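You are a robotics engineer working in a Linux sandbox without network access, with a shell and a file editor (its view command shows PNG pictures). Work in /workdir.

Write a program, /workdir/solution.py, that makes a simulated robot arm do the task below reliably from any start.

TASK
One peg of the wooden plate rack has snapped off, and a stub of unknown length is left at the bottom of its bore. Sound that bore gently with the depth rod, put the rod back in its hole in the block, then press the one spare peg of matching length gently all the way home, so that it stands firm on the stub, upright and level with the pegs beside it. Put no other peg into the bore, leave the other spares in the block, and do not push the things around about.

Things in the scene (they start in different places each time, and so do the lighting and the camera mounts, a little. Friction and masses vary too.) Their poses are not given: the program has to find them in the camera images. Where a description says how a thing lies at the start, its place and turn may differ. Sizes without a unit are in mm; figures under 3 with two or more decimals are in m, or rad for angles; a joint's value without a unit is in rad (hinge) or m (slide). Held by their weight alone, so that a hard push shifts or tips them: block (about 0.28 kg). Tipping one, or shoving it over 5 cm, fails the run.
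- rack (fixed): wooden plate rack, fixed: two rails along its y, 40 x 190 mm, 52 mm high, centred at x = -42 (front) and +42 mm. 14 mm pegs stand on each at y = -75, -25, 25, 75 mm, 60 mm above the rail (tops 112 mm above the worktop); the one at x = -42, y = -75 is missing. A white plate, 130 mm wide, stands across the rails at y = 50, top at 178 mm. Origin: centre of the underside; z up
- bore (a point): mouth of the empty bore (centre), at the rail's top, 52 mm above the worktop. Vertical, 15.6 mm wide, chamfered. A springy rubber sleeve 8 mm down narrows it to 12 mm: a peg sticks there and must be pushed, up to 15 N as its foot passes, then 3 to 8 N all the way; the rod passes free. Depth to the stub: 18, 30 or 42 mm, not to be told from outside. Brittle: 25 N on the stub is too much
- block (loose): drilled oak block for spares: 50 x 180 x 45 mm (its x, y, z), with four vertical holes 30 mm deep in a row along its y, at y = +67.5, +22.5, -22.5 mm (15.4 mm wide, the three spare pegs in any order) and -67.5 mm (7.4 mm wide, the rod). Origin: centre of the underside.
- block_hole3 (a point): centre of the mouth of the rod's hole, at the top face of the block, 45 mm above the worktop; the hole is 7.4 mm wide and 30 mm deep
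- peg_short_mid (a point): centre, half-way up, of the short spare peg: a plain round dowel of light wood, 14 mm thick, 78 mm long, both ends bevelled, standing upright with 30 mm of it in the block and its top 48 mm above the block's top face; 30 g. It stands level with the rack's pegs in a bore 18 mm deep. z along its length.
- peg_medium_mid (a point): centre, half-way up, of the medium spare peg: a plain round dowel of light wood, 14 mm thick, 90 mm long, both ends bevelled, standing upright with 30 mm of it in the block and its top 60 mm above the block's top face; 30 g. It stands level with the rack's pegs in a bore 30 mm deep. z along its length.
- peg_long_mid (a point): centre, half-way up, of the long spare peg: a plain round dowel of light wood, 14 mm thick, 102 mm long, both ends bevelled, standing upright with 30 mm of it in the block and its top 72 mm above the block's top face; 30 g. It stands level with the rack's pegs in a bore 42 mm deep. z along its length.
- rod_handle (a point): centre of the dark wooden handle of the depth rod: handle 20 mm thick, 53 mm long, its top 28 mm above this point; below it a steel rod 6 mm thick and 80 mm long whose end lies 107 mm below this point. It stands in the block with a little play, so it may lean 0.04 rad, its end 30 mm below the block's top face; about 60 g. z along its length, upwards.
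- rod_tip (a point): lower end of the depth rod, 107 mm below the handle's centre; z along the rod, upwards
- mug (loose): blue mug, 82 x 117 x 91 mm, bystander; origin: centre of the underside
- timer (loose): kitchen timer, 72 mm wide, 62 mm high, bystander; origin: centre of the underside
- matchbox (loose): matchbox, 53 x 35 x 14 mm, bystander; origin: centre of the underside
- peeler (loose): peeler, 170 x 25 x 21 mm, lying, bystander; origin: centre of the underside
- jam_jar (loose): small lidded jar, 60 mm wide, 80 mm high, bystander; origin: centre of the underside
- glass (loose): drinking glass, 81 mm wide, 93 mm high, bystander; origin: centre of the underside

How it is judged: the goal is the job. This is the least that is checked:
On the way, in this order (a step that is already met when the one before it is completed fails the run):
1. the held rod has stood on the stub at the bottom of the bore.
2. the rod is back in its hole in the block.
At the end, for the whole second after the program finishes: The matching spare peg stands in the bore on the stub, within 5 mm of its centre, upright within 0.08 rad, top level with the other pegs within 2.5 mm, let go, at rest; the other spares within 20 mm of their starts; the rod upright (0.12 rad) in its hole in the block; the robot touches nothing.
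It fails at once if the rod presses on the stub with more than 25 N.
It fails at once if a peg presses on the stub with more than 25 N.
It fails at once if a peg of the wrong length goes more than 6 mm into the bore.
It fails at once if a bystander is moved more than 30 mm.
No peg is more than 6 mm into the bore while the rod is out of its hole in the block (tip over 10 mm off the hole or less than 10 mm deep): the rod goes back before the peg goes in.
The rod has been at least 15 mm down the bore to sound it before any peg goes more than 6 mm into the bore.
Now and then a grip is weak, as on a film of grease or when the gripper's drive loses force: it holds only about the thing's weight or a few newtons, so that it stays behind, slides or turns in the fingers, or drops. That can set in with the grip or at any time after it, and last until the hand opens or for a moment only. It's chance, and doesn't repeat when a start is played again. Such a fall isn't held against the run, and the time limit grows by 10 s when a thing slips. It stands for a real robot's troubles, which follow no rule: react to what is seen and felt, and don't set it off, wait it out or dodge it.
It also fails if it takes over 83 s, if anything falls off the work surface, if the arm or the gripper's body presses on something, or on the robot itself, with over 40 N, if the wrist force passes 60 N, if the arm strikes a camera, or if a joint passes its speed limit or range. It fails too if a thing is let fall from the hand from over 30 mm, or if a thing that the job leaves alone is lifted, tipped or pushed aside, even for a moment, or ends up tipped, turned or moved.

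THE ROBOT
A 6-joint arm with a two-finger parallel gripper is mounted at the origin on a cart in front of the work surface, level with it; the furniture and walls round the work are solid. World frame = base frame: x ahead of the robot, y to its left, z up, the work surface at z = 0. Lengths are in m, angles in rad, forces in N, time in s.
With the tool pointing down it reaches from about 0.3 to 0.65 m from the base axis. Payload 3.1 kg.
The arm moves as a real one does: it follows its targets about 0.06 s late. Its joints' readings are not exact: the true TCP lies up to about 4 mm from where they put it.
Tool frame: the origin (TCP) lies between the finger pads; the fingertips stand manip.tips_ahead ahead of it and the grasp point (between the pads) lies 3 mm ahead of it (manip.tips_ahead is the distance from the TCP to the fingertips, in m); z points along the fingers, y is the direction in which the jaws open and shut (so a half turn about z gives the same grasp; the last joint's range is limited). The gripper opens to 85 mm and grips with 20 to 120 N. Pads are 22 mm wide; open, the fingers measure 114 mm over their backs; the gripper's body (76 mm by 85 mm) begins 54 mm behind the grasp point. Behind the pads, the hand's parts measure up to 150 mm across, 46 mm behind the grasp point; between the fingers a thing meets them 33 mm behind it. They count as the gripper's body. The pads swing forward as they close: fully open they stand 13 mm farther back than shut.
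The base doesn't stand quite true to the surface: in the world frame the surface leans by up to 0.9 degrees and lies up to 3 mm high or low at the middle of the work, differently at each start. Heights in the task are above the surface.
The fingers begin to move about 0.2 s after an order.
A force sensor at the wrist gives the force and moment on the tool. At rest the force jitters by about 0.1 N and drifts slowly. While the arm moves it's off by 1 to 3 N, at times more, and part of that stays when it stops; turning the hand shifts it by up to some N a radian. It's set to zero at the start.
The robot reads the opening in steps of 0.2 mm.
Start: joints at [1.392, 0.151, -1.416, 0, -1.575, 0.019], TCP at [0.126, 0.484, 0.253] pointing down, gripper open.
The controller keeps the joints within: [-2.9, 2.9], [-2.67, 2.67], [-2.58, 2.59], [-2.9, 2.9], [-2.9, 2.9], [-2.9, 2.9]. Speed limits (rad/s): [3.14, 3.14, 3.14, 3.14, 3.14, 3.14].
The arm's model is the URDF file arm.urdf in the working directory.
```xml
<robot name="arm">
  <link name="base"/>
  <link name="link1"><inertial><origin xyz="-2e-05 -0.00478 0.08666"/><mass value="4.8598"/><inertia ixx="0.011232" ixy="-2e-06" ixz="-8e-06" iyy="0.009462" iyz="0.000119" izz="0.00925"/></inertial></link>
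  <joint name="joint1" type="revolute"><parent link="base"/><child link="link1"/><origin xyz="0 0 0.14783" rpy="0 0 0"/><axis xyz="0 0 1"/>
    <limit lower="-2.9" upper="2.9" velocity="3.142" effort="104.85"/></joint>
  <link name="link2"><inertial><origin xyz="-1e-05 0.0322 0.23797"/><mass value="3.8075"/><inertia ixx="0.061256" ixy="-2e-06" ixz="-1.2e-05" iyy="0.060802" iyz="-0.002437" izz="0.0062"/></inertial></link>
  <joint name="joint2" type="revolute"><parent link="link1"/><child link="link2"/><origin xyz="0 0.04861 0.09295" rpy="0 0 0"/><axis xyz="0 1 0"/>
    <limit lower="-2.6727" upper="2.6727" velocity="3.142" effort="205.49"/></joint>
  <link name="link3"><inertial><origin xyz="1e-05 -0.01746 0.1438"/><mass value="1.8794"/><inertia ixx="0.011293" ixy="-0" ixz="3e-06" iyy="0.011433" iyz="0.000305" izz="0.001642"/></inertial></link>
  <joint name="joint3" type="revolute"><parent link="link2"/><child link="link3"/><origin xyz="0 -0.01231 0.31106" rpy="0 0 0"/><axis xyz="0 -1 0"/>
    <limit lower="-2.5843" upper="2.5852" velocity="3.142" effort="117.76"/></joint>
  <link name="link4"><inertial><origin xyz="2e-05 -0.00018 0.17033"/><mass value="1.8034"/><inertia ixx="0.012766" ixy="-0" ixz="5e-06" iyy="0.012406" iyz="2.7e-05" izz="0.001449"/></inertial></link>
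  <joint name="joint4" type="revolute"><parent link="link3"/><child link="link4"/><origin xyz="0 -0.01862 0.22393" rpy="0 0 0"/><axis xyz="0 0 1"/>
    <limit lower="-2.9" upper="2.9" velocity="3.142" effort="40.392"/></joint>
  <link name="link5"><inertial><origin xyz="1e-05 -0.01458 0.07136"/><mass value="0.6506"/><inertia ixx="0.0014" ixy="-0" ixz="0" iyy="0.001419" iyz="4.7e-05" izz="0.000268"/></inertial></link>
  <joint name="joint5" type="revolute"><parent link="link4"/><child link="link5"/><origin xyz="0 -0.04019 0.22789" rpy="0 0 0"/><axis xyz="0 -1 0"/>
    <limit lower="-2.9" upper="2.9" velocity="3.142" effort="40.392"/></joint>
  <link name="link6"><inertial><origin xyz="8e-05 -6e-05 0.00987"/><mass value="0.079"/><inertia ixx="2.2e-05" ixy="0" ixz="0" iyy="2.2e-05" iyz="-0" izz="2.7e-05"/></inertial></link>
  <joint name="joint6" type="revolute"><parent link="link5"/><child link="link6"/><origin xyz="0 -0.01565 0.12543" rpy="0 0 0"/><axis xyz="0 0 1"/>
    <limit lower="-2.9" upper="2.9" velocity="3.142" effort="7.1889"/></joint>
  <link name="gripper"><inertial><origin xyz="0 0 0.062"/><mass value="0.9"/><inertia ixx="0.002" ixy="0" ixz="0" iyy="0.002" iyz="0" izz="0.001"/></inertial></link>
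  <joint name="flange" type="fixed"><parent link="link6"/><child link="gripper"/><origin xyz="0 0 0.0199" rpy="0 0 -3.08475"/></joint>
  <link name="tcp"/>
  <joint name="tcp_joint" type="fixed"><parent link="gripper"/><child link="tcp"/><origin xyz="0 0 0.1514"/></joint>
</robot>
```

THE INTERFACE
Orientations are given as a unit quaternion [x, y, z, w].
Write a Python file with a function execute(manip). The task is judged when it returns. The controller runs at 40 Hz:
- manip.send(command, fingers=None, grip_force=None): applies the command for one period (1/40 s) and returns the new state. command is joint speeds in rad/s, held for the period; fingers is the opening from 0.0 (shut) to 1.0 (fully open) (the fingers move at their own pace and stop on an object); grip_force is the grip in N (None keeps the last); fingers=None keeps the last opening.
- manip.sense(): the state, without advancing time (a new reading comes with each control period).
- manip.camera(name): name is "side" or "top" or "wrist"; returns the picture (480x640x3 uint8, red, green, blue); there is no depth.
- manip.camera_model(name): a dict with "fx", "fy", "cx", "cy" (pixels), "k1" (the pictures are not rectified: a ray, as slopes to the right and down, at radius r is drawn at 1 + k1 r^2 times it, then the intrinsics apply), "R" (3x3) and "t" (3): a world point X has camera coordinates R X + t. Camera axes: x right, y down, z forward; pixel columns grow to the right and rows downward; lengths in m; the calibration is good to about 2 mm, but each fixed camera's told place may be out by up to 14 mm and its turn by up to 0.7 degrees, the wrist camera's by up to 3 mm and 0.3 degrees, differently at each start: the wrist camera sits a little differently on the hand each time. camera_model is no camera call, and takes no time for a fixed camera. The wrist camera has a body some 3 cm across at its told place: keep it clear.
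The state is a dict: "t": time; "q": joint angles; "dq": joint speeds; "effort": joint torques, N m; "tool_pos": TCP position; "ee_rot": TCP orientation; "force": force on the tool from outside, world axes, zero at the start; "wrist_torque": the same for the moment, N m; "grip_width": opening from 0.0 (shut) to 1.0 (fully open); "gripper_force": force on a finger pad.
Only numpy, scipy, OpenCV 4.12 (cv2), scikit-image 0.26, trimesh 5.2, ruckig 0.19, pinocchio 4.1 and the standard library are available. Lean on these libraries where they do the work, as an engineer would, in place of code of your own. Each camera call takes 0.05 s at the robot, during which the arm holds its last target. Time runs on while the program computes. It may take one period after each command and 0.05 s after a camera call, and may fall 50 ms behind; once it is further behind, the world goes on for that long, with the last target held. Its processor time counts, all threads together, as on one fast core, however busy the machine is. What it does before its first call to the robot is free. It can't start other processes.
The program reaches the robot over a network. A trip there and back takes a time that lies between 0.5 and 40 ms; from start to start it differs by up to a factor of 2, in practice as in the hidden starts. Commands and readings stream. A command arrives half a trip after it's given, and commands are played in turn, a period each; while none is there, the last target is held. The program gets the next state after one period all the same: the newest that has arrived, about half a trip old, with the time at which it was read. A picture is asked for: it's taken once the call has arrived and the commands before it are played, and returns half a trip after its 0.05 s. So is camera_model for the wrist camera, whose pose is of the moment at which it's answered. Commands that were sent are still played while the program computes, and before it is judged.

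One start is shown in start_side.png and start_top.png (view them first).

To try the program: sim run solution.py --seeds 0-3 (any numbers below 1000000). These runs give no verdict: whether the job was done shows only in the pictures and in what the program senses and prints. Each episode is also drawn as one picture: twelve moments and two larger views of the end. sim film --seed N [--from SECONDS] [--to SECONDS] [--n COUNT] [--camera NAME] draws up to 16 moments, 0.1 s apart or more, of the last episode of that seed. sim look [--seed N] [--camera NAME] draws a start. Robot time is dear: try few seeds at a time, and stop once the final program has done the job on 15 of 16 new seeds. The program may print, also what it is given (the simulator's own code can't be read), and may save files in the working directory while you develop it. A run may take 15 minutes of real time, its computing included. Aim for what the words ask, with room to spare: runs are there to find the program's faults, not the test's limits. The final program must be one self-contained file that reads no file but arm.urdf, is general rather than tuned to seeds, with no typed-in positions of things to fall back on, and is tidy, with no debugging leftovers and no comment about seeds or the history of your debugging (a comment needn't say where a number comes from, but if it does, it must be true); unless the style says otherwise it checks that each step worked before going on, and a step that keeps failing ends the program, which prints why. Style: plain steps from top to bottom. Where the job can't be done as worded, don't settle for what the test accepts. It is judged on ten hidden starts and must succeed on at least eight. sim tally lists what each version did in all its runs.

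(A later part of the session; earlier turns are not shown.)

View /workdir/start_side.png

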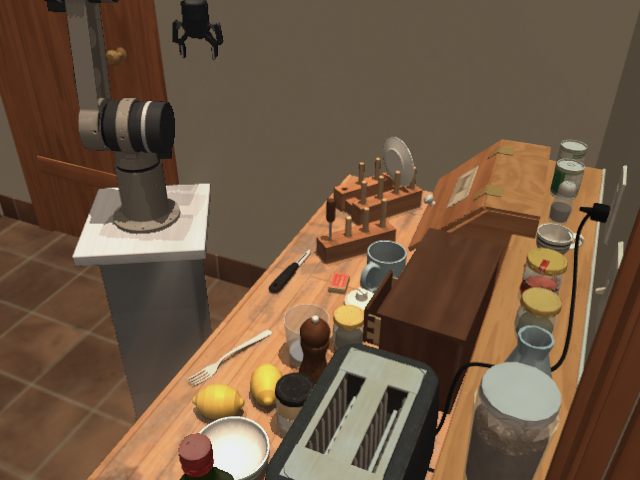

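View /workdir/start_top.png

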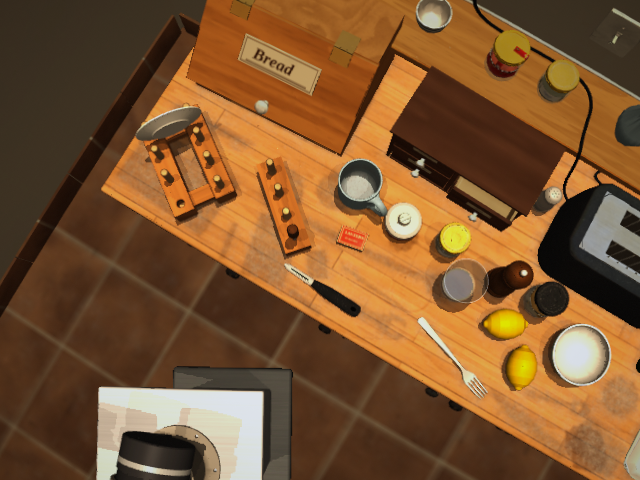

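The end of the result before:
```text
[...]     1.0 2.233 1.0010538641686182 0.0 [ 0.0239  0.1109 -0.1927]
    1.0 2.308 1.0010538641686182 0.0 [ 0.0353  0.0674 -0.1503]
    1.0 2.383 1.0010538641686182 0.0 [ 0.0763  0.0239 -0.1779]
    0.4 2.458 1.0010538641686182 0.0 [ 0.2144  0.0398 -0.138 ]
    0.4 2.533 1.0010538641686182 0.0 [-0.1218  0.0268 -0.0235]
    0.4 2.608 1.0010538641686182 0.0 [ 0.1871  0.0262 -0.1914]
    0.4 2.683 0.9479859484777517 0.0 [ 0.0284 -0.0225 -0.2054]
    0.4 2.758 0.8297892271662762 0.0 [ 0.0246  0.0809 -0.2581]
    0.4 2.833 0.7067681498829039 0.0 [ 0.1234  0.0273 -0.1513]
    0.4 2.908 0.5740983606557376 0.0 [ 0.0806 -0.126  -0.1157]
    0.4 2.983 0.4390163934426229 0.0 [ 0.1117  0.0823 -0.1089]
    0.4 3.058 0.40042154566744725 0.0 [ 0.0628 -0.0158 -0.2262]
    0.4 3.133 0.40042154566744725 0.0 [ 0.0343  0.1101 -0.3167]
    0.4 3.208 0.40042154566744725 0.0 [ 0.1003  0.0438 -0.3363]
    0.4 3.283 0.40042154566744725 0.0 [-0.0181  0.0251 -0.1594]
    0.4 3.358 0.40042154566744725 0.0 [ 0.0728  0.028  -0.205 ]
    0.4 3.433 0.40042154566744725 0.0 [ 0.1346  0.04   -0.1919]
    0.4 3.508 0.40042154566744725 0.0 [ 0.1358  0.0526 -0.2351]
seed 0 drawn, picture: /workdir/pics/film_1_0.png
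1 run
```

```bash
cd /workdir; cat > p1.py <<'E'
import numpy as np, pickle, time, os
def execute(m):
    out={'s':m.sense()}
    for n in ['top','side','wrist']:
        out[n]=(m.camera_model(n),m.camera(n))
    pickle.dump(out,open('d/s_%d.pkl'%time.time_ns(),'wb'))
E
sim run p1.py --seeds 0-23 | grep -c ran; ls d; python -c "
import cv2,numpy as np,glob,pickle
from scipy.spatial.transform import Rotation as Ro
np.set_printoptions(precision=4,suppress=True,linewidth=200)
D=[pickle.load(open(f,'rb')) for f in sorted(glob.glob('d/s_*'))]
for d in D:
  c=d['wrist'][0];s=d['s'];R=c['R'];Rt=Ro.from_quat(s['ee_rot']).as_matrix();print(Rt.T@(-R.T@c['t']-s['tool_pos']),Ro.from_matrix(Rt.T@R.T).as_euler('zyx',degrees=True),round(c['fx'],1),round(c['cx'],1),round(c['cy'],1),round(c['k1'],3),s['q'])
ims=[cv2.resize(d['top'][1][90:310,110:390,::-1],None,fx=3,fy=3,interpolation=cv2.INTER_CUBIC) for d in D[:4]]
cv2.imwrite('m.png',np.vstack([np.hstack(ims[i*2:i*2+2]) for i in range(2)]))
"
```

View /workdir/m.png

```text
24
p0.pkl
s_1799214408489886797.pkl
s_1799214408574054692.pkl
s_1799214408791144615.pkl
s_1799214408877779239.pkl
s_1799214413978224384.pkl
s_1799214414093576834.pkl
s_1799214414461628770.pkl
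s_1799214414554194780.pkl
s_1799214419202571215.pkl
s_1799214419904883615.pkl
s_1799214420040314182.pkl
s_1799214420068908516.pkl
s_1799214424858578334.pkl
s_1799214425883627399.pkl
s_1799214426806045675.pkl
s_1799214427265634855.pkl
s_1799214430882174468.pkl
s_1799214432272931402.pkl
s_1799214432927399112.pkl
s_1799214432979260422.pkl
s_1799214436304917078.pkl
s_1799214438073976672.pkl
s_1799214438435741618.pkl
s_1799214438808637286.pkl
[ 0.0838 -0.0246 -0.1196] [ 90.0245 -18.702    0.0317] 473.5 308.5 239.4 -0.098 [ 1.3925  0.1533 -1.4162  0.002  -1.5729  0.0195]
[ 0.0838 -0.0246 -0.1196] [ 90.0237 -18.7006   0.0316] 473.5 308.5 239.4 -0.098 [ 1.3921  0.1508 -1.4186  0.002  -1.5729  0.0195]
[ 0.0838 -0.0246 -0.1196] [ 90.0234 -18.701    0.032 ] 473.5 308.5 239.4 -0.098 [ 1.3935  0.1508 -1.4186  0.002  -1.5729  0.0195]
[ 0.0838 -0.0246 -0.1196] [ 90.024  -18.7      0.0318] 473.5 308.5 239.4 -0.098 [ 1.3913  0.1508 -1.4163  0.002  -1.5729  0.0195]
[ 0.0838 -0.0246 -0.1196] [ 90.0222 -18.6994   0.0315] 473.5 308.5 239.4 -0.098 [ 1.3935  0.1508 -1.4163  0.002  -1.5729  0.0195]
[ 0.0838 -0.0246 -0.1196] [ 90.0249 -18.7031   0.0328] 473.5 308.5 239.4 -0.098 [ 1.3926  0.1533 -1.4186  0.002  -1.5729  0.0195]
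[ 0.0838 -0.0246 -0.1196] [ 90.0239 -18.7012   0.0312] 473.5 308.5 239.4 -0.098 [ 1.3935  0.1508 -1.4186  0.002  -1.5732  0.0195]
[ 0.0838 -0.0246 -0.1196] [ 90.0239 -18.7009   0.0329] 473.5 308.5 239.4 -0.098 [ 1.3913  0.1508 -1.4186  0.002  -1.5729  0.0195]
[ 0.0838 -0.0246 -0.1196] [ 90.0236 -18.6993   0.0333] 473.5 308.5 239.4 -0.098 [ 1.3913  0.1508 -1.4163  0.002  -1.5731  0.0195]
[ 0.0838 -0.0246 -0.1196] [ 90.0243 -18.7006   0.0314] 473.5 308.5 239.4 -0.098 [ 1.3935  0.1509 -1.4186  0.002  -1.5729  0.0195]
[ 0.0838 -0.0246 -0.1196] [ 90.0229 -18.699    0.0311] 473.5 308.5 239.4 -0.098 [ 1.3935  0.1508 -1.4163  0.002  -1.5729  0.0195]
[ 0.0838 -0.0246 -0.1196] [ 90.0241 -18.703    0.0304] 473.5 308.5 239.4 -0.098 [ 1.3935  0.1533 -1.4185  0.002  -1.5739  0.0195]
[ 0.0838 -0.0246 -0.1196] [ 90.0241 -18.7011   0.0321] 473.5 308.5 239.4 -0.098 [ 1.3913  0.1508 -1.4186  0.002  -1.5734  0.0195]
[ 0.0838 -0.0246 -0.1196] [ 90.0228 -18.6995   0.0315] 473.5 308.5 239.4 -0.098 [ 1.3913  0.1508 -1.4163  0.002  -1.5732  0.0195]
[ 0.0838 -0.0246 -0.1196] [ 90.0228 -18.7005   0.0311] 473.5 308.5 239.4 -0.098 [ 1.3921  0.1508 -1.4186  0.002  -1.5729  0.0195]
[ 0.0838 -0.0246 -0.1196] [ 90.0243 -18.7001   0.0315] 473.5 308.5 239.4 -0.098 [ 1.3935  0.1508 -1.4163  0.002  -1.5729  0.0195]
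[ 0.0838 -0.0246 -0.1196] [ 90.0235 -18.6996   0.0324] 473.5 308.5 239.4 -0.098 [ 1.3926  0.1509 -1.4163  0.002  -1.5736  0.0195]
[ 0.0838 -0.0246 -0.1196] [ 90.0222 -18.6994   0.0305] 473.5 308.5 239.4 -0.098 [ 1.3921  0.1508 -1.4163  0.0021 -1.5729  0.0195]
[ 0.0838 -0.0246 -0.1196] [ 90.0241 -18.7003   0.0328] 473.5 308.5 239.4 -0.098 [ 1.3913  0.1508 -1.4186  0.002  -1.5729  0.0195]
[ 0.0838 -0.0246 -0.1196] [ 90.0232 -18.7012   0.0314] 473.5 308.5 239.4 -0.098 [ 1.3913  0.1508 -1.4186  0.002  -1.5729  0.0195]
[ 0.0838 -0.0246 -0.1196] [ 90.0238 -18.7006   0.0323] 473.5 308.5 239.4 -0.098 [ 1.3913  0.1508 -1.4186  0.002  -1.574   0.0195]
[ 0.0838 -0.0246 -0.1196] [ 90.0239 -18.7006   0.032 ] 473.5 308.5 239.4 -0.098 [ 1.3935  0.1508 -1.4163  0.002  -1.574   0.0195]
[ 0.0838 -0.0246 -0.1196] [ 90.0244 -18.7014   0.0321] 473.5 308.5 239.4 -0.098 [ 1.3935  0.1533 -1.4186  0.002  -1.5737  0.0195]
[ 0.0838 -0.0246 -0.1196] [ 90.0236 -18.701    0.0326] 473.5 308.5 239.4 -0.098 [ 1.3913  0.1533 -1.4163  0.002  -1.5734  0.0195]
```

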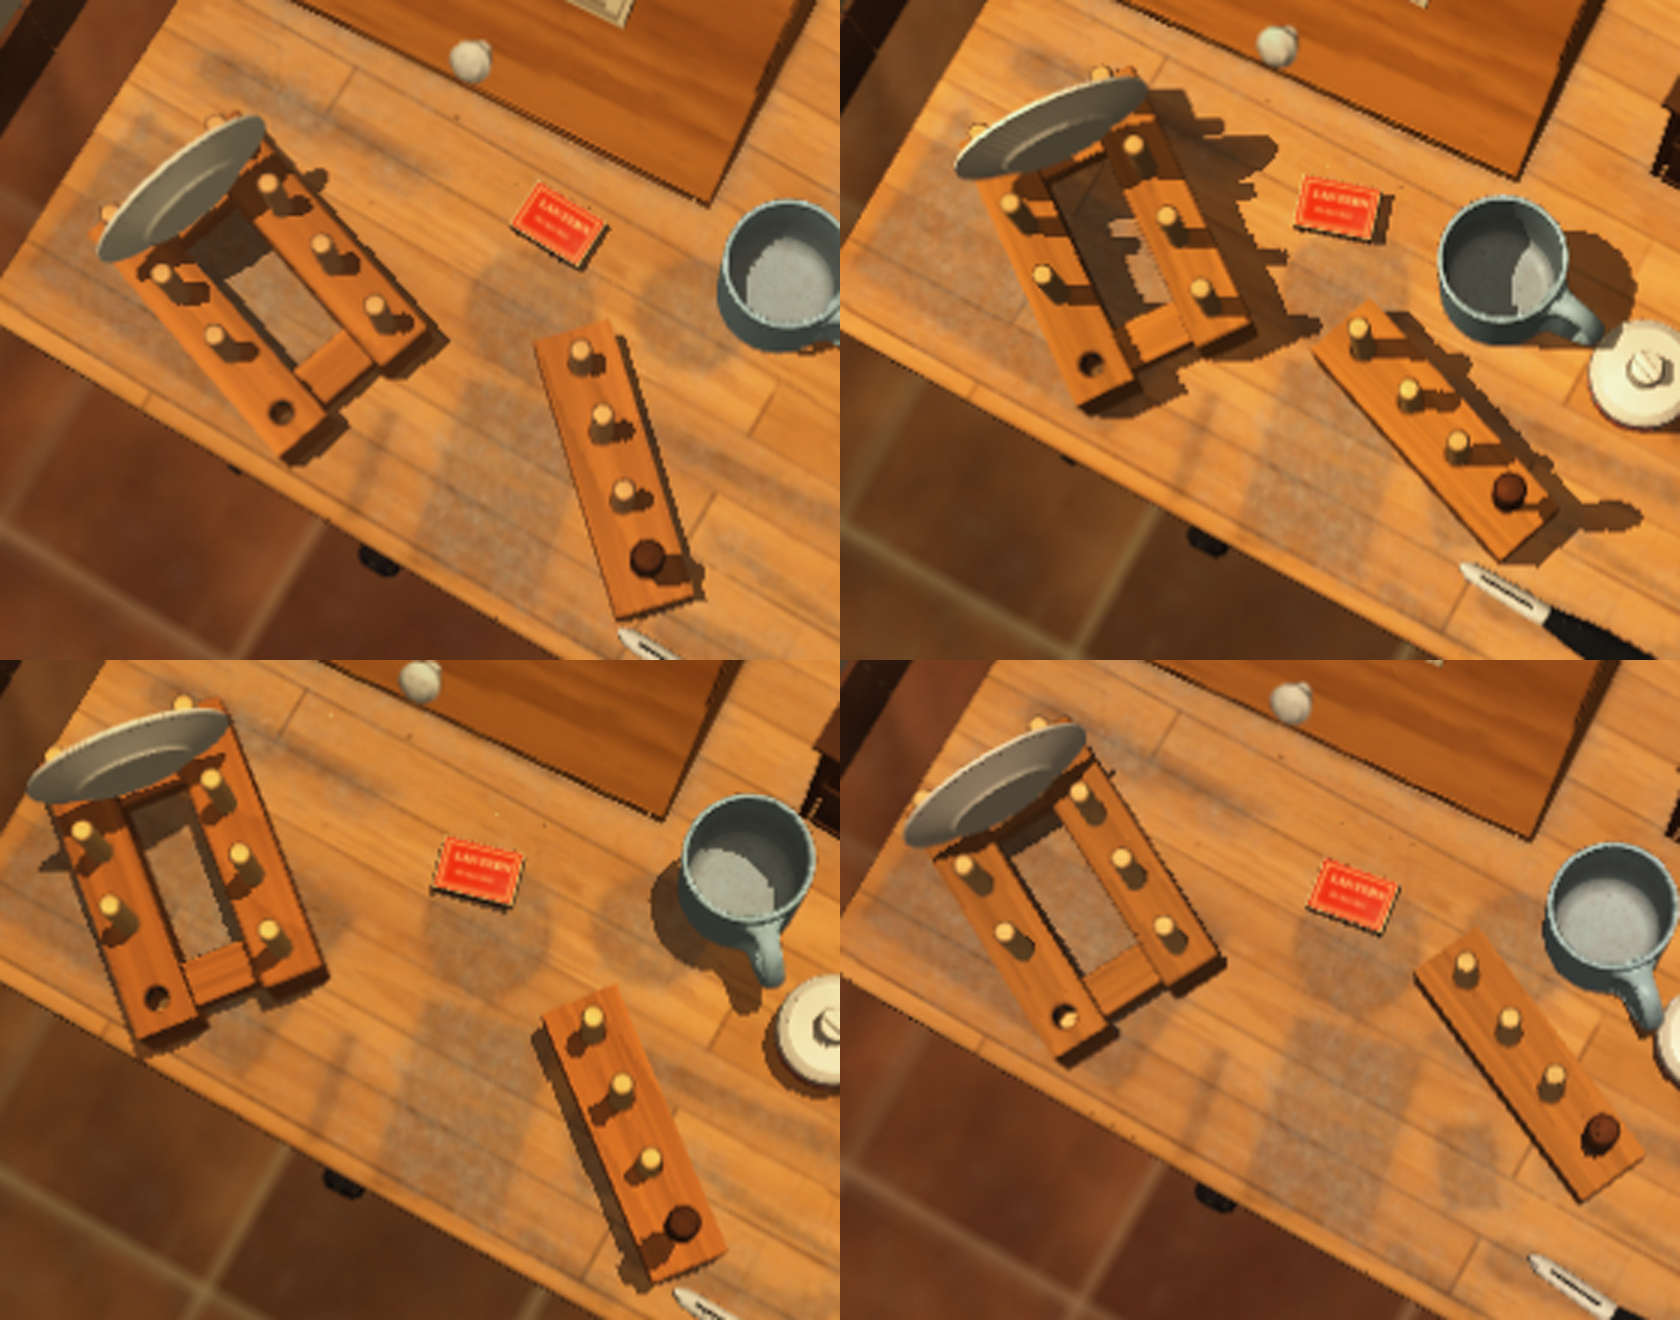

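```bash
cd /workdir; cat > base.py <<'E'
import cv2
import numpy as np
import pinocchio as pin
from scipy.ndimage import map_coordinates
from scipy.optimize import least_squares
from scipy.spatial.transform import Rotation
from skimage.feature import peak_local_max

cv2.setNumThreads(1)
DT = 1 / 40
UP = np.array([0.0, 0.0, 1.0])
RACK_PEGS = np.array([[-.042, -.025, .112], [-.042, .025, .112], [.042, -.075, .112], [.042, -.025, .112], [.042, .025, .112]])
BORE = np.array([-.042, -.075, .052])
SPARE_Y = (.0675, .0225, -.0225)
class Failure(Exception):
    pass
def unit(v):
    return v / np.linalg.norm(v, axis=-1, keepdims=True)
def rot_z(a):
    return Rotation.from_euler("z", a).as_matrix()

class View:
    def __init__(self, model, image, R=None, origin=None):
        self.f = np.array([model["fx"], model["fy"]])
        self.c = np.array([model["cx"], model["cy"]])
        self.k1 = model["k1"]
        self.R = np.array(model["R"]) if R is None else R
        self.origin = -self.R.T @ np.array(model["t"]) if origin is None else origin
        self.image = image.astype(np.float32)
    def project(self, points):
        p = (points - self.origin) @ self.R.T
        s = p[..., :2] / p[..., 2:]
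        return s * (1 + self.k1 * (s ** 2).sum(-1, keepdims=True)) * self.f + self.c
    def rays(self, pixels):
        drawn = (pixels - self.c) / self.f
        s = drawn
        for _ in range(8):
            s = drawn / (1 + self.k1 * (s ** 2).sum(-1, keepdims=True))
        return unit(np.concatenate([s, np.ones_like(s[..., :1])], -1) @ self.R)
    def at_height(self, pixels, z):
        d = self.rays(pixels)
        return self.origin + d * (z - self.origin[2]) / d[..., 2:]

def sample(image, pixels):
    return map_coordinates(image, [pixels[..., 1], pixels[..., 0]], order=1, mode="nearest")

def spot_map(grey, radius):
    """How much brighter a disc is than nearly all of the ring round it."""
    smooth = cv2.GaussianBlur(grey, (0, 0), 0.35 * radius)
    ring = [np.roll(smooth, (round(1.7 * radius * np.sin(a)), round(1.7 * radius * np.cos(a))), (0, 1))
            for a in np.arange(8) * np.pi / 4]
    return smooth - np.sort(ring, axis=0)[5]

def find_layout(view):
    grey = np.log(view.image[..., 1] + 20)
    bright = spot_map(grey, 3.5)
    dark = np.log(view.image[..., 0] + 20)
    dark = cv2.GaussianBlur(dark, (0, 0), 8) - cv2.GaussianBlur(dark, (0, 0), 1.5)
    spots = peak_local_max(bright, min_distance=4, threshold_abs=0.08, num_peaks=150)[:, ::-1].astype(float)
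    spots = view.at_height(spots, 0.108)
    spots = spots[np.hypot(spots[:, 0], spots[:, 1]) < 0.8]
    bright = np.minimum(cv2.dilate(bright, np.ones((3, 3))), 0.35)
    dark = np.minimum(cv2.dilate(dark, np.ones((3, 3))), 0.35)
    wood = cv2.GaussianBlur((view.image[..., 0] - view.image[..., 2]) / (view.image[..., 0] + 10), (0, 0), 1)
    step = spots[None] - spots[:, None]
    def best(first, second, light_points, dark_point):
        span = second - first
        i, j = np.nonzero(abs(np.linalg.norm(step, axis=-1) - np.linalg.norm(span)) < 0.006)
        if len(i)==0: raise Failure("x")
        yaw = np.arctan2(step[i, j, 1], step[i, j, 0]) - np.arctan2(span[1], span[0])
        R = Rotation.from_euler("z", yaw[:, None]).as_matrix()
        origin = ((spots[i] + spots[j]) / 2 - R @ (first + second) / 2) * [1, 1, 0]
        px = view.project(origin[:, None] + np.vstack([light_points, dark_point]) @ R.transpose(0, 2, 1))
        marks = np.c_[sample(bright, px[:, :-1]), sample(dark, px[:, -1])]
        score = marks.mean(1) + marks.min(1) - (sample(wood, px[:, :-1]).min(1) < 0.25)
        return origin, yaw, score
    o, y, s = best(RACK_PEGS[2], RACK_PEGS[4], RACK_PEGS, BORE)
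    k = s.argmax(); rack = (o[k], y[k]); s1=np.sort(s)[::-1][:2]
    spares = np.array([[0, y, .105] for y in SPARE_Y])
    o, y, s = best(spares[2], spares[0], spares, [0, -.0675, .150])
    s[np.linalg.norm(o - rack[0], axis=1) < 0.08] = -1
    k = s.argmax(); block = (o[k], y[k])
    return rack, block, s1, np.sort(s)[::-1][:2]
E
cat > t1.py <<'E'
from base import *
import glob,pickle,time
np.set_printoptions(precision=3,suppress=True,linewidth=200)
for f in sorted(glob.glob('d/s_*')):
    d=pickle.load(open(f,'rb')); t=time.time(); r=find_layout(View(*d['top'])); print(r[0][0][:2],round(r[0][1],2),r[1][0][:2],round(r[1][1],2),r[2],r[3],round(time.time()-t,2))
# bread box
T=View(*d['top']);S=View(*d['side'])
cv2.imwrite('m.png',np.hstack([d['top'][1],d['side'][1]])[...,::-1])
E
python t1.py
```

View /workdir/m.png

```text
[ 0.555 -0.016] -0.84 [ 0.435 -0.241] -1.29 [0.64  0.518] [0.666 0.639] 0.05
[ 0.583 -0.03 ] -1.15 [ 0.449 -0.24 ] -0.88 [0.648 0.456] [0.492 0.475] 0.04
[0.608 0.038] -1.21 [ 0.39  -0.262] -1.19 [0.7 0.7] [0.7   0.445] 0.04
[ 0.57  -0.009] -1.01 [ 0.452 -0.309] -0.91 [0.7   0.691] [0.623 0.386] 0.04
[ 0.59  -0.027] -1.11 [ 0.432 -0.234] -1.19 [0.639 0.511] [0.631 0.349] 0.04
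[ 0.566 -0.02 ] -1.17 [ 0.418 -0.305] -1.01 [0.7   0.524] [0.7   0.619] 0.04
[ 0.565 -0.021] -0.96 [ 0.461 -0.212] -1.32 [0.517 0.458] [0.598 0.389] 0.04
[ 0.61  -0.004] -1.18 [ 0.443 -0.225] -0.91 [0.688 0.679] [0.645 0.393] 0.04
[0.614 0.001] -1.29 [ 0.407 -0.24 ] -1.0 [0.419 0.386] [0.7  0.46] 0.04
[0.567 0.001] -0.9 [ 0.449 -0.197] -1.15 [0.448 0.442] [0.69  0.387] 0.04
[ 0.591 -0.018] -0.92 [ 0.475 -0.26 ] -1.01 [0.7   0.696] [0.486 0.407] 0.04
[ 0.501 -0.117] -0.91 [ 0.431 -0.315] -0.99 [0.674 0.568] [0.662 0.472] 0.04
[0.635 0.014] -1.21 [ 0.403 -0.181] -0.85 [0.458 0.432] [0.608 0.605] 0.04
[ 0.553 -0.051] -0.86 [ 0.419 -0.228] -1.0 [0.668 0.199] [0.694 0.513] 0.04
[ 0.546 -0.039] -1.17 [ 0.499 -0.245] -1.17 [0.644 0.558] [0.512 0.375] 0.04
[0.608 0.006] -1.17 [ 0.528 -0.18 ] -0.89 [0.661 0.61 ] [0.597 0.457] 0.04
[ 0.56  -0.018] -1.14 [ 0.421 -0.233] -1.25 [0.551 0.496] [0.535 0.386] 0.04
[ 0.568 -0.014] -1.12 [ 0.43  -0.284] -0.99 [0.7   0.473] [0.491 0.317] 0.04
[ 0.575 -0.035] -4.41 [ 0.407 -0.205] -0.97 [0.447 0.443] [0.524 0.403] 0.04
[0.592 0.005] -1.25 [ 0.514 -0.216] -1.1 [0.585 0.494] [0.539 0.377] 0.04
[ 0.574 -0.019] -1.28 [ 0.449 -0.23 ] -1.25 [0.7   0.193] [0.7   0.587] 0.04
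[0.594 0.016] -4.47 [ 0.455 -0.226] -0.83 [0.628 0.42 ] [0.52  0.321] 0.04
[ 0.592 -0.008] -1.05 [ 0.49 -0.2 ] -1.12 [0.7 0.7] [0.563 0.379] 0.04
[ 0.56 -0.01] -0.82 [ 0.457 -0.232] -1.21 [0.571 0.358] [0.679 0.526] 0.04
```

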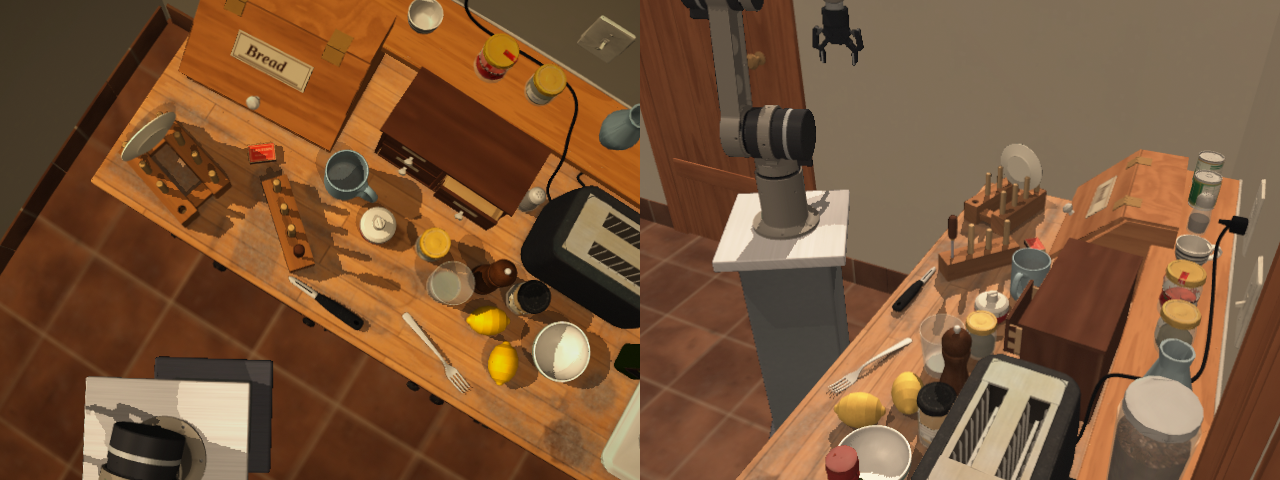

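```bash
cd /workdir; python - <<'E'
s=open('base.py').read()
s=s[:s.index('def find_layout')]+'''
def find_layout(view):
    red, green, blue = np.moveaxis(view.image, -1, 0)
    light = np.log(green + 20)
    bright = spot_map(light, 3.5)
    spots = peak_local_max(bright, min_distance=4, threshold_abs=0.05, num_peaks=250)[:, ::-1]
    spots = view.at_height(spots, 0.108)
    spots = spots[np.hypot(spots[:, 0], spots[:, 1]) < 0.8]
    step = spots[None] - spots[:, None]
    bright = np.clip(cv2.dilate(bright, np.ones((3, 3))) / 0.35, -1, 1)
    light = cv2.GaussianBlur(light, (0, 0), 1.2)
    colour = cv2.GaussianBlur((red - blue) / (red + 10), (0, 0), 1)

    def placings(first, second):
        span = second - first
        i, j = np.nonzero(abs(np.linalg.norm(step, axis=-1) - np.linalg.norm(span)) < 0.006)
        yaw = np.arctan2(step[i, j, 1], step[i, j, 0]) - np.arctan2(span[1], span[0])
        R = Rotation.from_euler("z", yaw[:, None]).as_matrix()
        origin = ((spots[i] + spots[j]) / 2 - R @ (first + second) / 2) * [1, 1, 0]
        return origin, R, lambda chart, points: sample(chart, view.project(origin[:, None] + points @ R.transpose(0, 2, 1)))

    origin, R, read = placings(RACK_PEGS[2], RACK_PEGS[4])
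    plate = np.array([[x, .05, .12] for x in (-.03, 0, .03)])
    pegs = read(bright, RACK_PEGS)
    score = pegs.mean(1) + 0.5 * pegs.min(1) + (read(colour, plate) < 0.4).mean(1) + (read(colour, RACK_PEGS) > 0.35).all(1)
    k = score.argmax(); rack = (origin[k], R[k]); s1=score[k],score[np.linalg.norm(origin-origin[k],axis=1)+abs(R-R[k]).sum((1,2))*.03>.02].max()
    spares = np.array([[0, y, .105] for y in SPARE_Y])
    face = np.array([[x, y, .045] for x in (-.017, .017) for y in (-.045, 0, .045, .08)])
    origin, R, read = placings(spares[2], spares[0])
    pegs = read(bright, spares)
    handle = read(light, spares).mean(1) - read(light, np.array([[0, -.0675, .148]]))[:, 0]
    score = pegs.mean(1) + 0.5 * pegs.min(1) + np.minimum(handle, 1.3) + (read(colour, face) > 0.5).mean(1) + (read(colour, spares) > 0.35).all(1)
    score[np.linalg.norm(origin - rack[0], axis=1) < 0.11] = 0
    k = score.argmax(); block = (origin[k], R[k]); s2=score[k],score[np.linalg.norm(origin-origin[k],axis=1)+abs(R-R[k]).sum((1,2))*.03>.02].max()
    return rack, block, np.array(s1),np.array(s2)
'''
open('base.py','w').write(s)
E
cat > t1.py <<'E'
from base import *
import glob,pickle,time
np.set_printoptions(precision=3,suppress=True,linewidth=200)
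yaw=lambda R:round(np.arctan2(R[1,0],R[0,0]),2)
for f in sorted(glob.glob('d/s_*')):
    d=pickle.load(open(f,'rb')); t=time.time(); r=find_layout(View(*d['top'])); print(r[0][0][:2],yaw(r[0][1]),r[1][0][:2],yaw(r[1][1]),r[2],r[3],round(time.time()-t,2))
T=View(*d['top']);S=View(*d['side'])
for a,b in [((240,5),(505,162)),((337,48),(495,205)),((252,102),(428,208)),((330,148),(415,240)),((412,67),(433,241)),((376,143),(390,315))]:
    A=0;B=0
    for v,p in((T,a),(S,b)):
        r=v.rays(np.array(p,float));M=np.eye(3)-np.outer(r,r);A=A+M;B=B+M@v.origin
    print(np.linalg.solve(A,B))
E
python t1.py
```

```text
[ 0.555 -0.016] -0.84 [ 0.435 -0.241] -1.29 [3.396 2.385] [4.387 3.842] 0.07
[ 0.583 -0.03 ] -1.15 [ 0.449 -0.24 ] -0.88 [3.412 2.359] [4.321 3.741] 0.06
[0.563 0.021] -1.19 [ 0.39  -0.262] -1.19 [3.5 2.5] [4.634 3.749] 0.06
[ 0.57  -0.009] -1.01 [ 0.452 -0.309] -0.91 [3.5 2.5] [4.43  4.038] 0.06
[ 0.59  -0.027] -1.11 [ 0.432 -0.234] -1.19 [3.395 2.174] [4.37  3.771] 0.06
[ 0.566 -0.02 ] -1.17 [ 0.418 -0.305] -1.01 [3.5   2.205] [4.557 4.242] 0.06
[ 0.565 -0.021] -0.96 [ 0.461 -0.212] -1.32 [3.141 2.389] [4.232 3.642] 0.06
[ 0.563 -0.022] -1.18 [ 0.443 -0.225] -0.91 [3.5   2.479] [4.5   3.737] 0.06
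[ 0.566 -0.013] -1.31 [ 0.407 -0.24 ] -1.0 [2.943 2.408] [4.589 3.767] 0.06
[0.567 0.001] -0.9 [ 0.449 -0.197] -1.15 [3.316 2.236] [4.507 3.682] 0.06
[ 0.551 -0.048] -0.91 [ 0.475 -0.26 ] -1.01 [3.5 2.5] [4.461 3.898] 0.06
[ 0.501 -0.117] -0.91 [ 0.431 -0.315] -0.99 [3.456 2.353] [4.526 3.741] 0.06
[ 0.586 -0.003] -1.19 [ 0.403 -0.181] -0.85 [3.306 2.03 ] [4.132 3.537] 0.06
[ 0.553 -0.051] -0.86 [ 0.419 -0.228] -1.0 [3.5   2.225] [4.452 3.753] 0.06
[ 0.546 -0.039] -1.17 [ 0.499 -0.245] -1.17 [3.402 2.379] [3.905 3.795] 0.06
[0.608 0.006] -1.17 [ 0.528 -0.18 ] -0.89 [3.5   2.447] [4.284 3.756] 0.06
[ 0.56  -0.018] -1.14 [ 0.421 -0.233] -1.25 [3.201 2.244] [4.113 3.646] 0.06
[ 0.568 -0.014] -1.12 [ 0.43  -0.284] -0.99 [3.5   2.237] [4.246 3.694] 0.06
[ 0.574 -0.034] -1.24 [ 0.407 -0.205] -0.97 [3.179 2.453] [4.009 3.531] 0.06
[0.592 0.005] -1.25 [ 0.525 -0.521] 2.59 [3.297 2.121] [4.057 4.026] 0.06
[ 0.574 -0.019] -1.28 [ 0.449 -0.23 ] -1.25 [3.5   2.289] [4.466 4.093] 0.06
[0.594 0.016] 1.82 [ 0.455 -0.226] -0.83 [2.372 2.208] [3.928 3.714] 0.06
[ 0.549 -0.033] -1.07 [ 0.49 -0.2 ] -1.12 [3.5 2.5] [4.504 3.847] 0.06
[ 0.56 -0.01] -0.82 [ 0.457 -0.232] -1.21 [3.256 2.307] [4.513 4.104] 0.06
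[ 0.824 -0.141  0.208]
[ 0.744 -0.315  0.202]
[ 0.663 -0.162  0.108]
[ 0.585 -0.308  0.119]
[ 0.639 -0.436  0.225]
[ 0.574 -0.403  0.012]
```

```bash
cd /workdir; python -c "
import cv2,numpy as np,glob,pickle
D=[pickle.load(open(f,'rb')) for f in sorted(glob.glob('d/s_*'))]
ims=[cv2.resize(D[i]['top'][1][90:310,110:390,::-1],None,fx=3,fy=3,interpolation=cv2.INTER_CUBIC) for i in (19,21,14,8)]
cv2.imwrite('m.png',np.vstack([np.hstack(ims[i*2:i*2+2]) for i in range(2)]))
"
```

View /workdir/m.png

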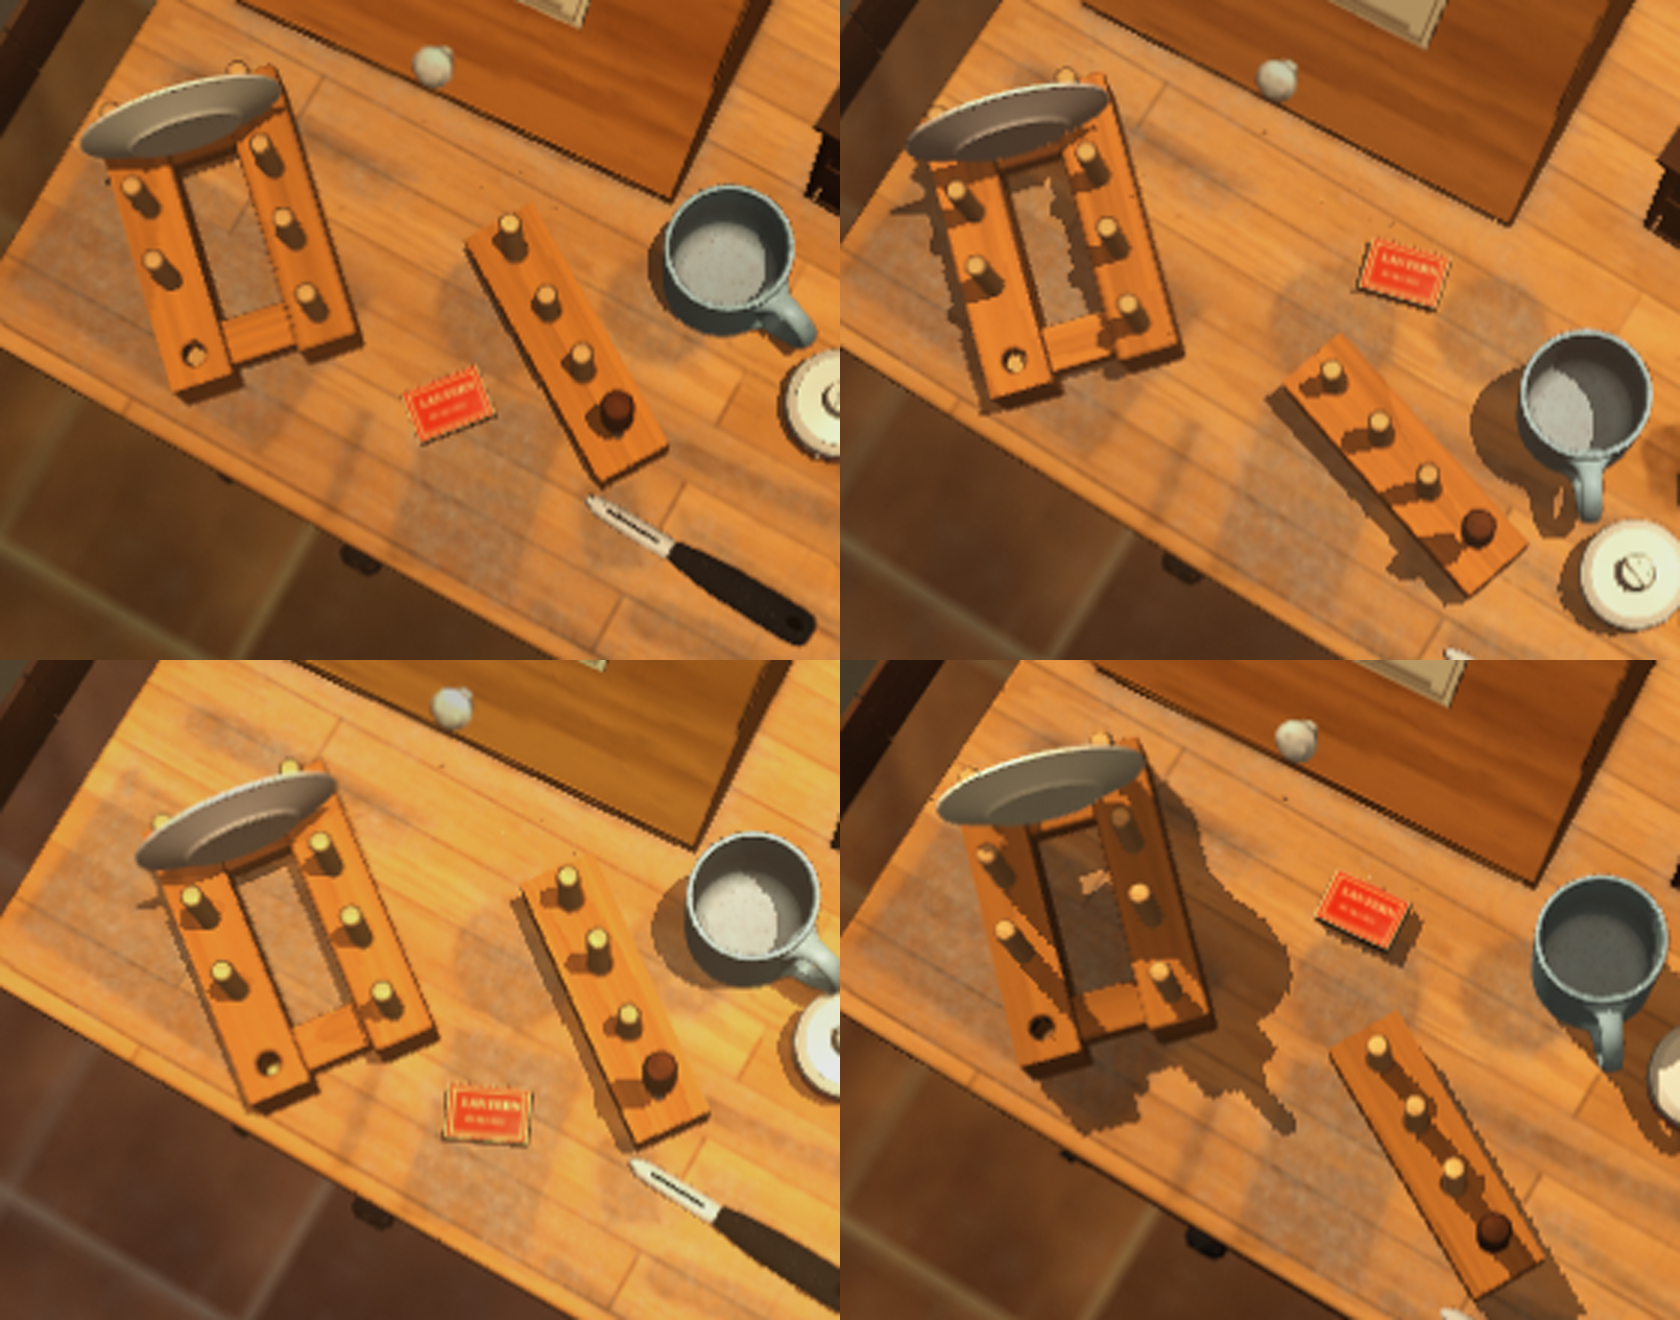

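```bash
cd /workdir; python - <<'E'
s=open('base.py').read()
s=s[:s.index("    origin, R, read = placings(RACK_PEGS[2]")]+'''
    origin, R, read = placings(RACK_PEGS[2], RACK_PEGS[4])
    plate = np.array([[x, .05, .12] for x in (-.03, 0, .03)])
    rails = np.array([[x, y, .052] for x in (-.054, -.030, .030, .054) for y in (-.085, -.05, 0)])
    pegs, oak = read(bright, RACK_PEGS), np.median(read(colour, rails), 1)
    score = (pegs.mean(1) + 0.5 * pegs.min(1) + np.clip((oak - read(colour, plate).max(1)) / 0.25, 0, 1)
             - 4 * read(colour, rails).std(1))
    k = score.argmax(); rack = (origin[k], R[k]); s1=score[k],score[np.linalg.norm(origin-origin[k],axis=1)+abs(R-R[k]).sum((1,2))*.03>.02].max()
    oak, oak_light = oak[k], np.percentile(read(light, rails)[k], 75)
    spares = np.array([[0, y, .105] for y in SPARE_Y])
    face = np.array([[x, y, .045] for x in (-.017, .017) for y in (-.08, -.045, 0, .045, .08)])
    origin, R, read = placings(spares[2], spares[0])
    pegs = read(bright, spares)
    handle = np.median(read(light, face), 1) - read(light, np.array([[0, -.0675, .148]]))[:, 0]
    score = (pegs.mean(1) + 0.5 * pegs.min(1) + np.clip(handle / 0.6, -1, 1) - 5 * abs(read(colour, face) - oak).mean(1))
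    score[np.linalg.norm(origin - rack[0], axis=1) < 0.11] = -9
    k = score.argmax(); block = (origin[k], R[k]); s2=score[k],score[np.linalg.norm(origin-origin[k],axis=1)+abs(R-R[k]).sum((1,2))*.03>.02].max()
    return rack, block, np.array(s1),np.array(s2)
'''
open('base.py','w').write(s)
E
python t1.py | head -24
```

```text
[ 0.555 -0.016] -0.84 [ 0.435 -0.241] -1.29 [2.324 1.426] [2.413 1.403] 0.07
[ 0.583 -0.03 ] -1.15 [ 0.449 -0.24 ] -0.88 [2.363 1.43 ] [2.309 1.091] 0.06
[0.563 0.021] -1.19 [ 0.39  -0.262] -1.19 [2.468 1.658] [2.476 1.606] 0.06
[ 0.57  -0.009] -1.01 [ 0.452 -0.309] -0.91 [2.489 1.636] [2.366 1.107] 0.06
[ 0.59  -0.027] -1.11 [ 0.432 -0.234] -1.19 [2.343 1.395] [2.401 1.174] 0.06
[ 0.566 -0.02 ] -1.17 [ 0.418 -0.305] -1.01 [2.492 1.81 ] [2.488 1.579] 0.06
[ 0.565 -0.021] -0.96 [ 0.461 -0.212] -1.32 [2.104 1.348] [2.251 0.945] 0.06
[ 0.563 -0.022] -1.18 [ 0.443 -0.225] -0.91 [2.492 1.844] [2.407 1.047] 0.06
[ 0.566 -0.013] -1.31 [ 0.407 -0.24 ] -1.0 [1.886 1.116] [2.396 1.421] 0.06
[0.567 0.001] -0.9 [ 0.449 -0.197] -1.15 [2.31  1.279] [2.451 1.167] 0.06
[ 0.551 -0.048] -0.91 [ 0.475 -0.26 ] -1.01 [2.455 1.844] [2.392 1.067] 0.05
[ 0.501 -0.117] -0.91 [ 0.431 -0.315] -0.99 [2.417 1.193] [2.415 1.231] 0.06
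[ 0.586 -0.003] -1.19 [ 0.403 -0.181] -0.85 [2.281 1.319] [2.295 1.313] 0.06
[ 0.553 -0.051] -0.86 [ 0.419 -0.228] -1.0 [2.489 1.278] [2.419 1.039] 0.06
[ 0.546 -0.039] -1.17 [ 0.499 -0.245] -1.17 [2.371 1.637] [2.019 1.341] 0.06
[0.608 0.006] -1.17 [ 0.528 -0.18 ] -0.89 [2.471 1.528] [2.2   1.286] 0.06
[ 0.56  -0.018] -1.14 [ 0.421 -0.233] -1.25 [2.154 1.448] [2.064 1.425] 0.06
[ 0.568 -0.014] -1.12 [ 0.43  -0.284] -0.99 [2.488 1.168] [2.095 1.121] 0.06
[ 0.574 -0.034] -1.24 [ 0.407 -0.205] -0.97 [2.161 1.364] [2.088 0.999] 0.06
[0.592 0.005] -1.25 [ 0.514 -0.216] -1.1 [2.259 1.368] [2.132 1.076] 0.06
[ 0.574 -0.019] -1.28 [ 0.449 -0.23 ] -1.25 [2.482 1.093] [2.235 1.551] 0.06
[ 0.461 -0.298] -2.55 [ 0.56  -0.039] -0.96 [0.989 0.868] [1.765 1.535] 0.06
[ 0.549 -0.033] -1.07 [ 0.49 -0.2 ] -1.12 [2.481 2.002] [2.462 1.059] 0.06
[ 0.56 -0.01] -0.82 [ 0.457 -0.232] -1.21 [2.125 1.119] [2.358 1.552] 0.06
```

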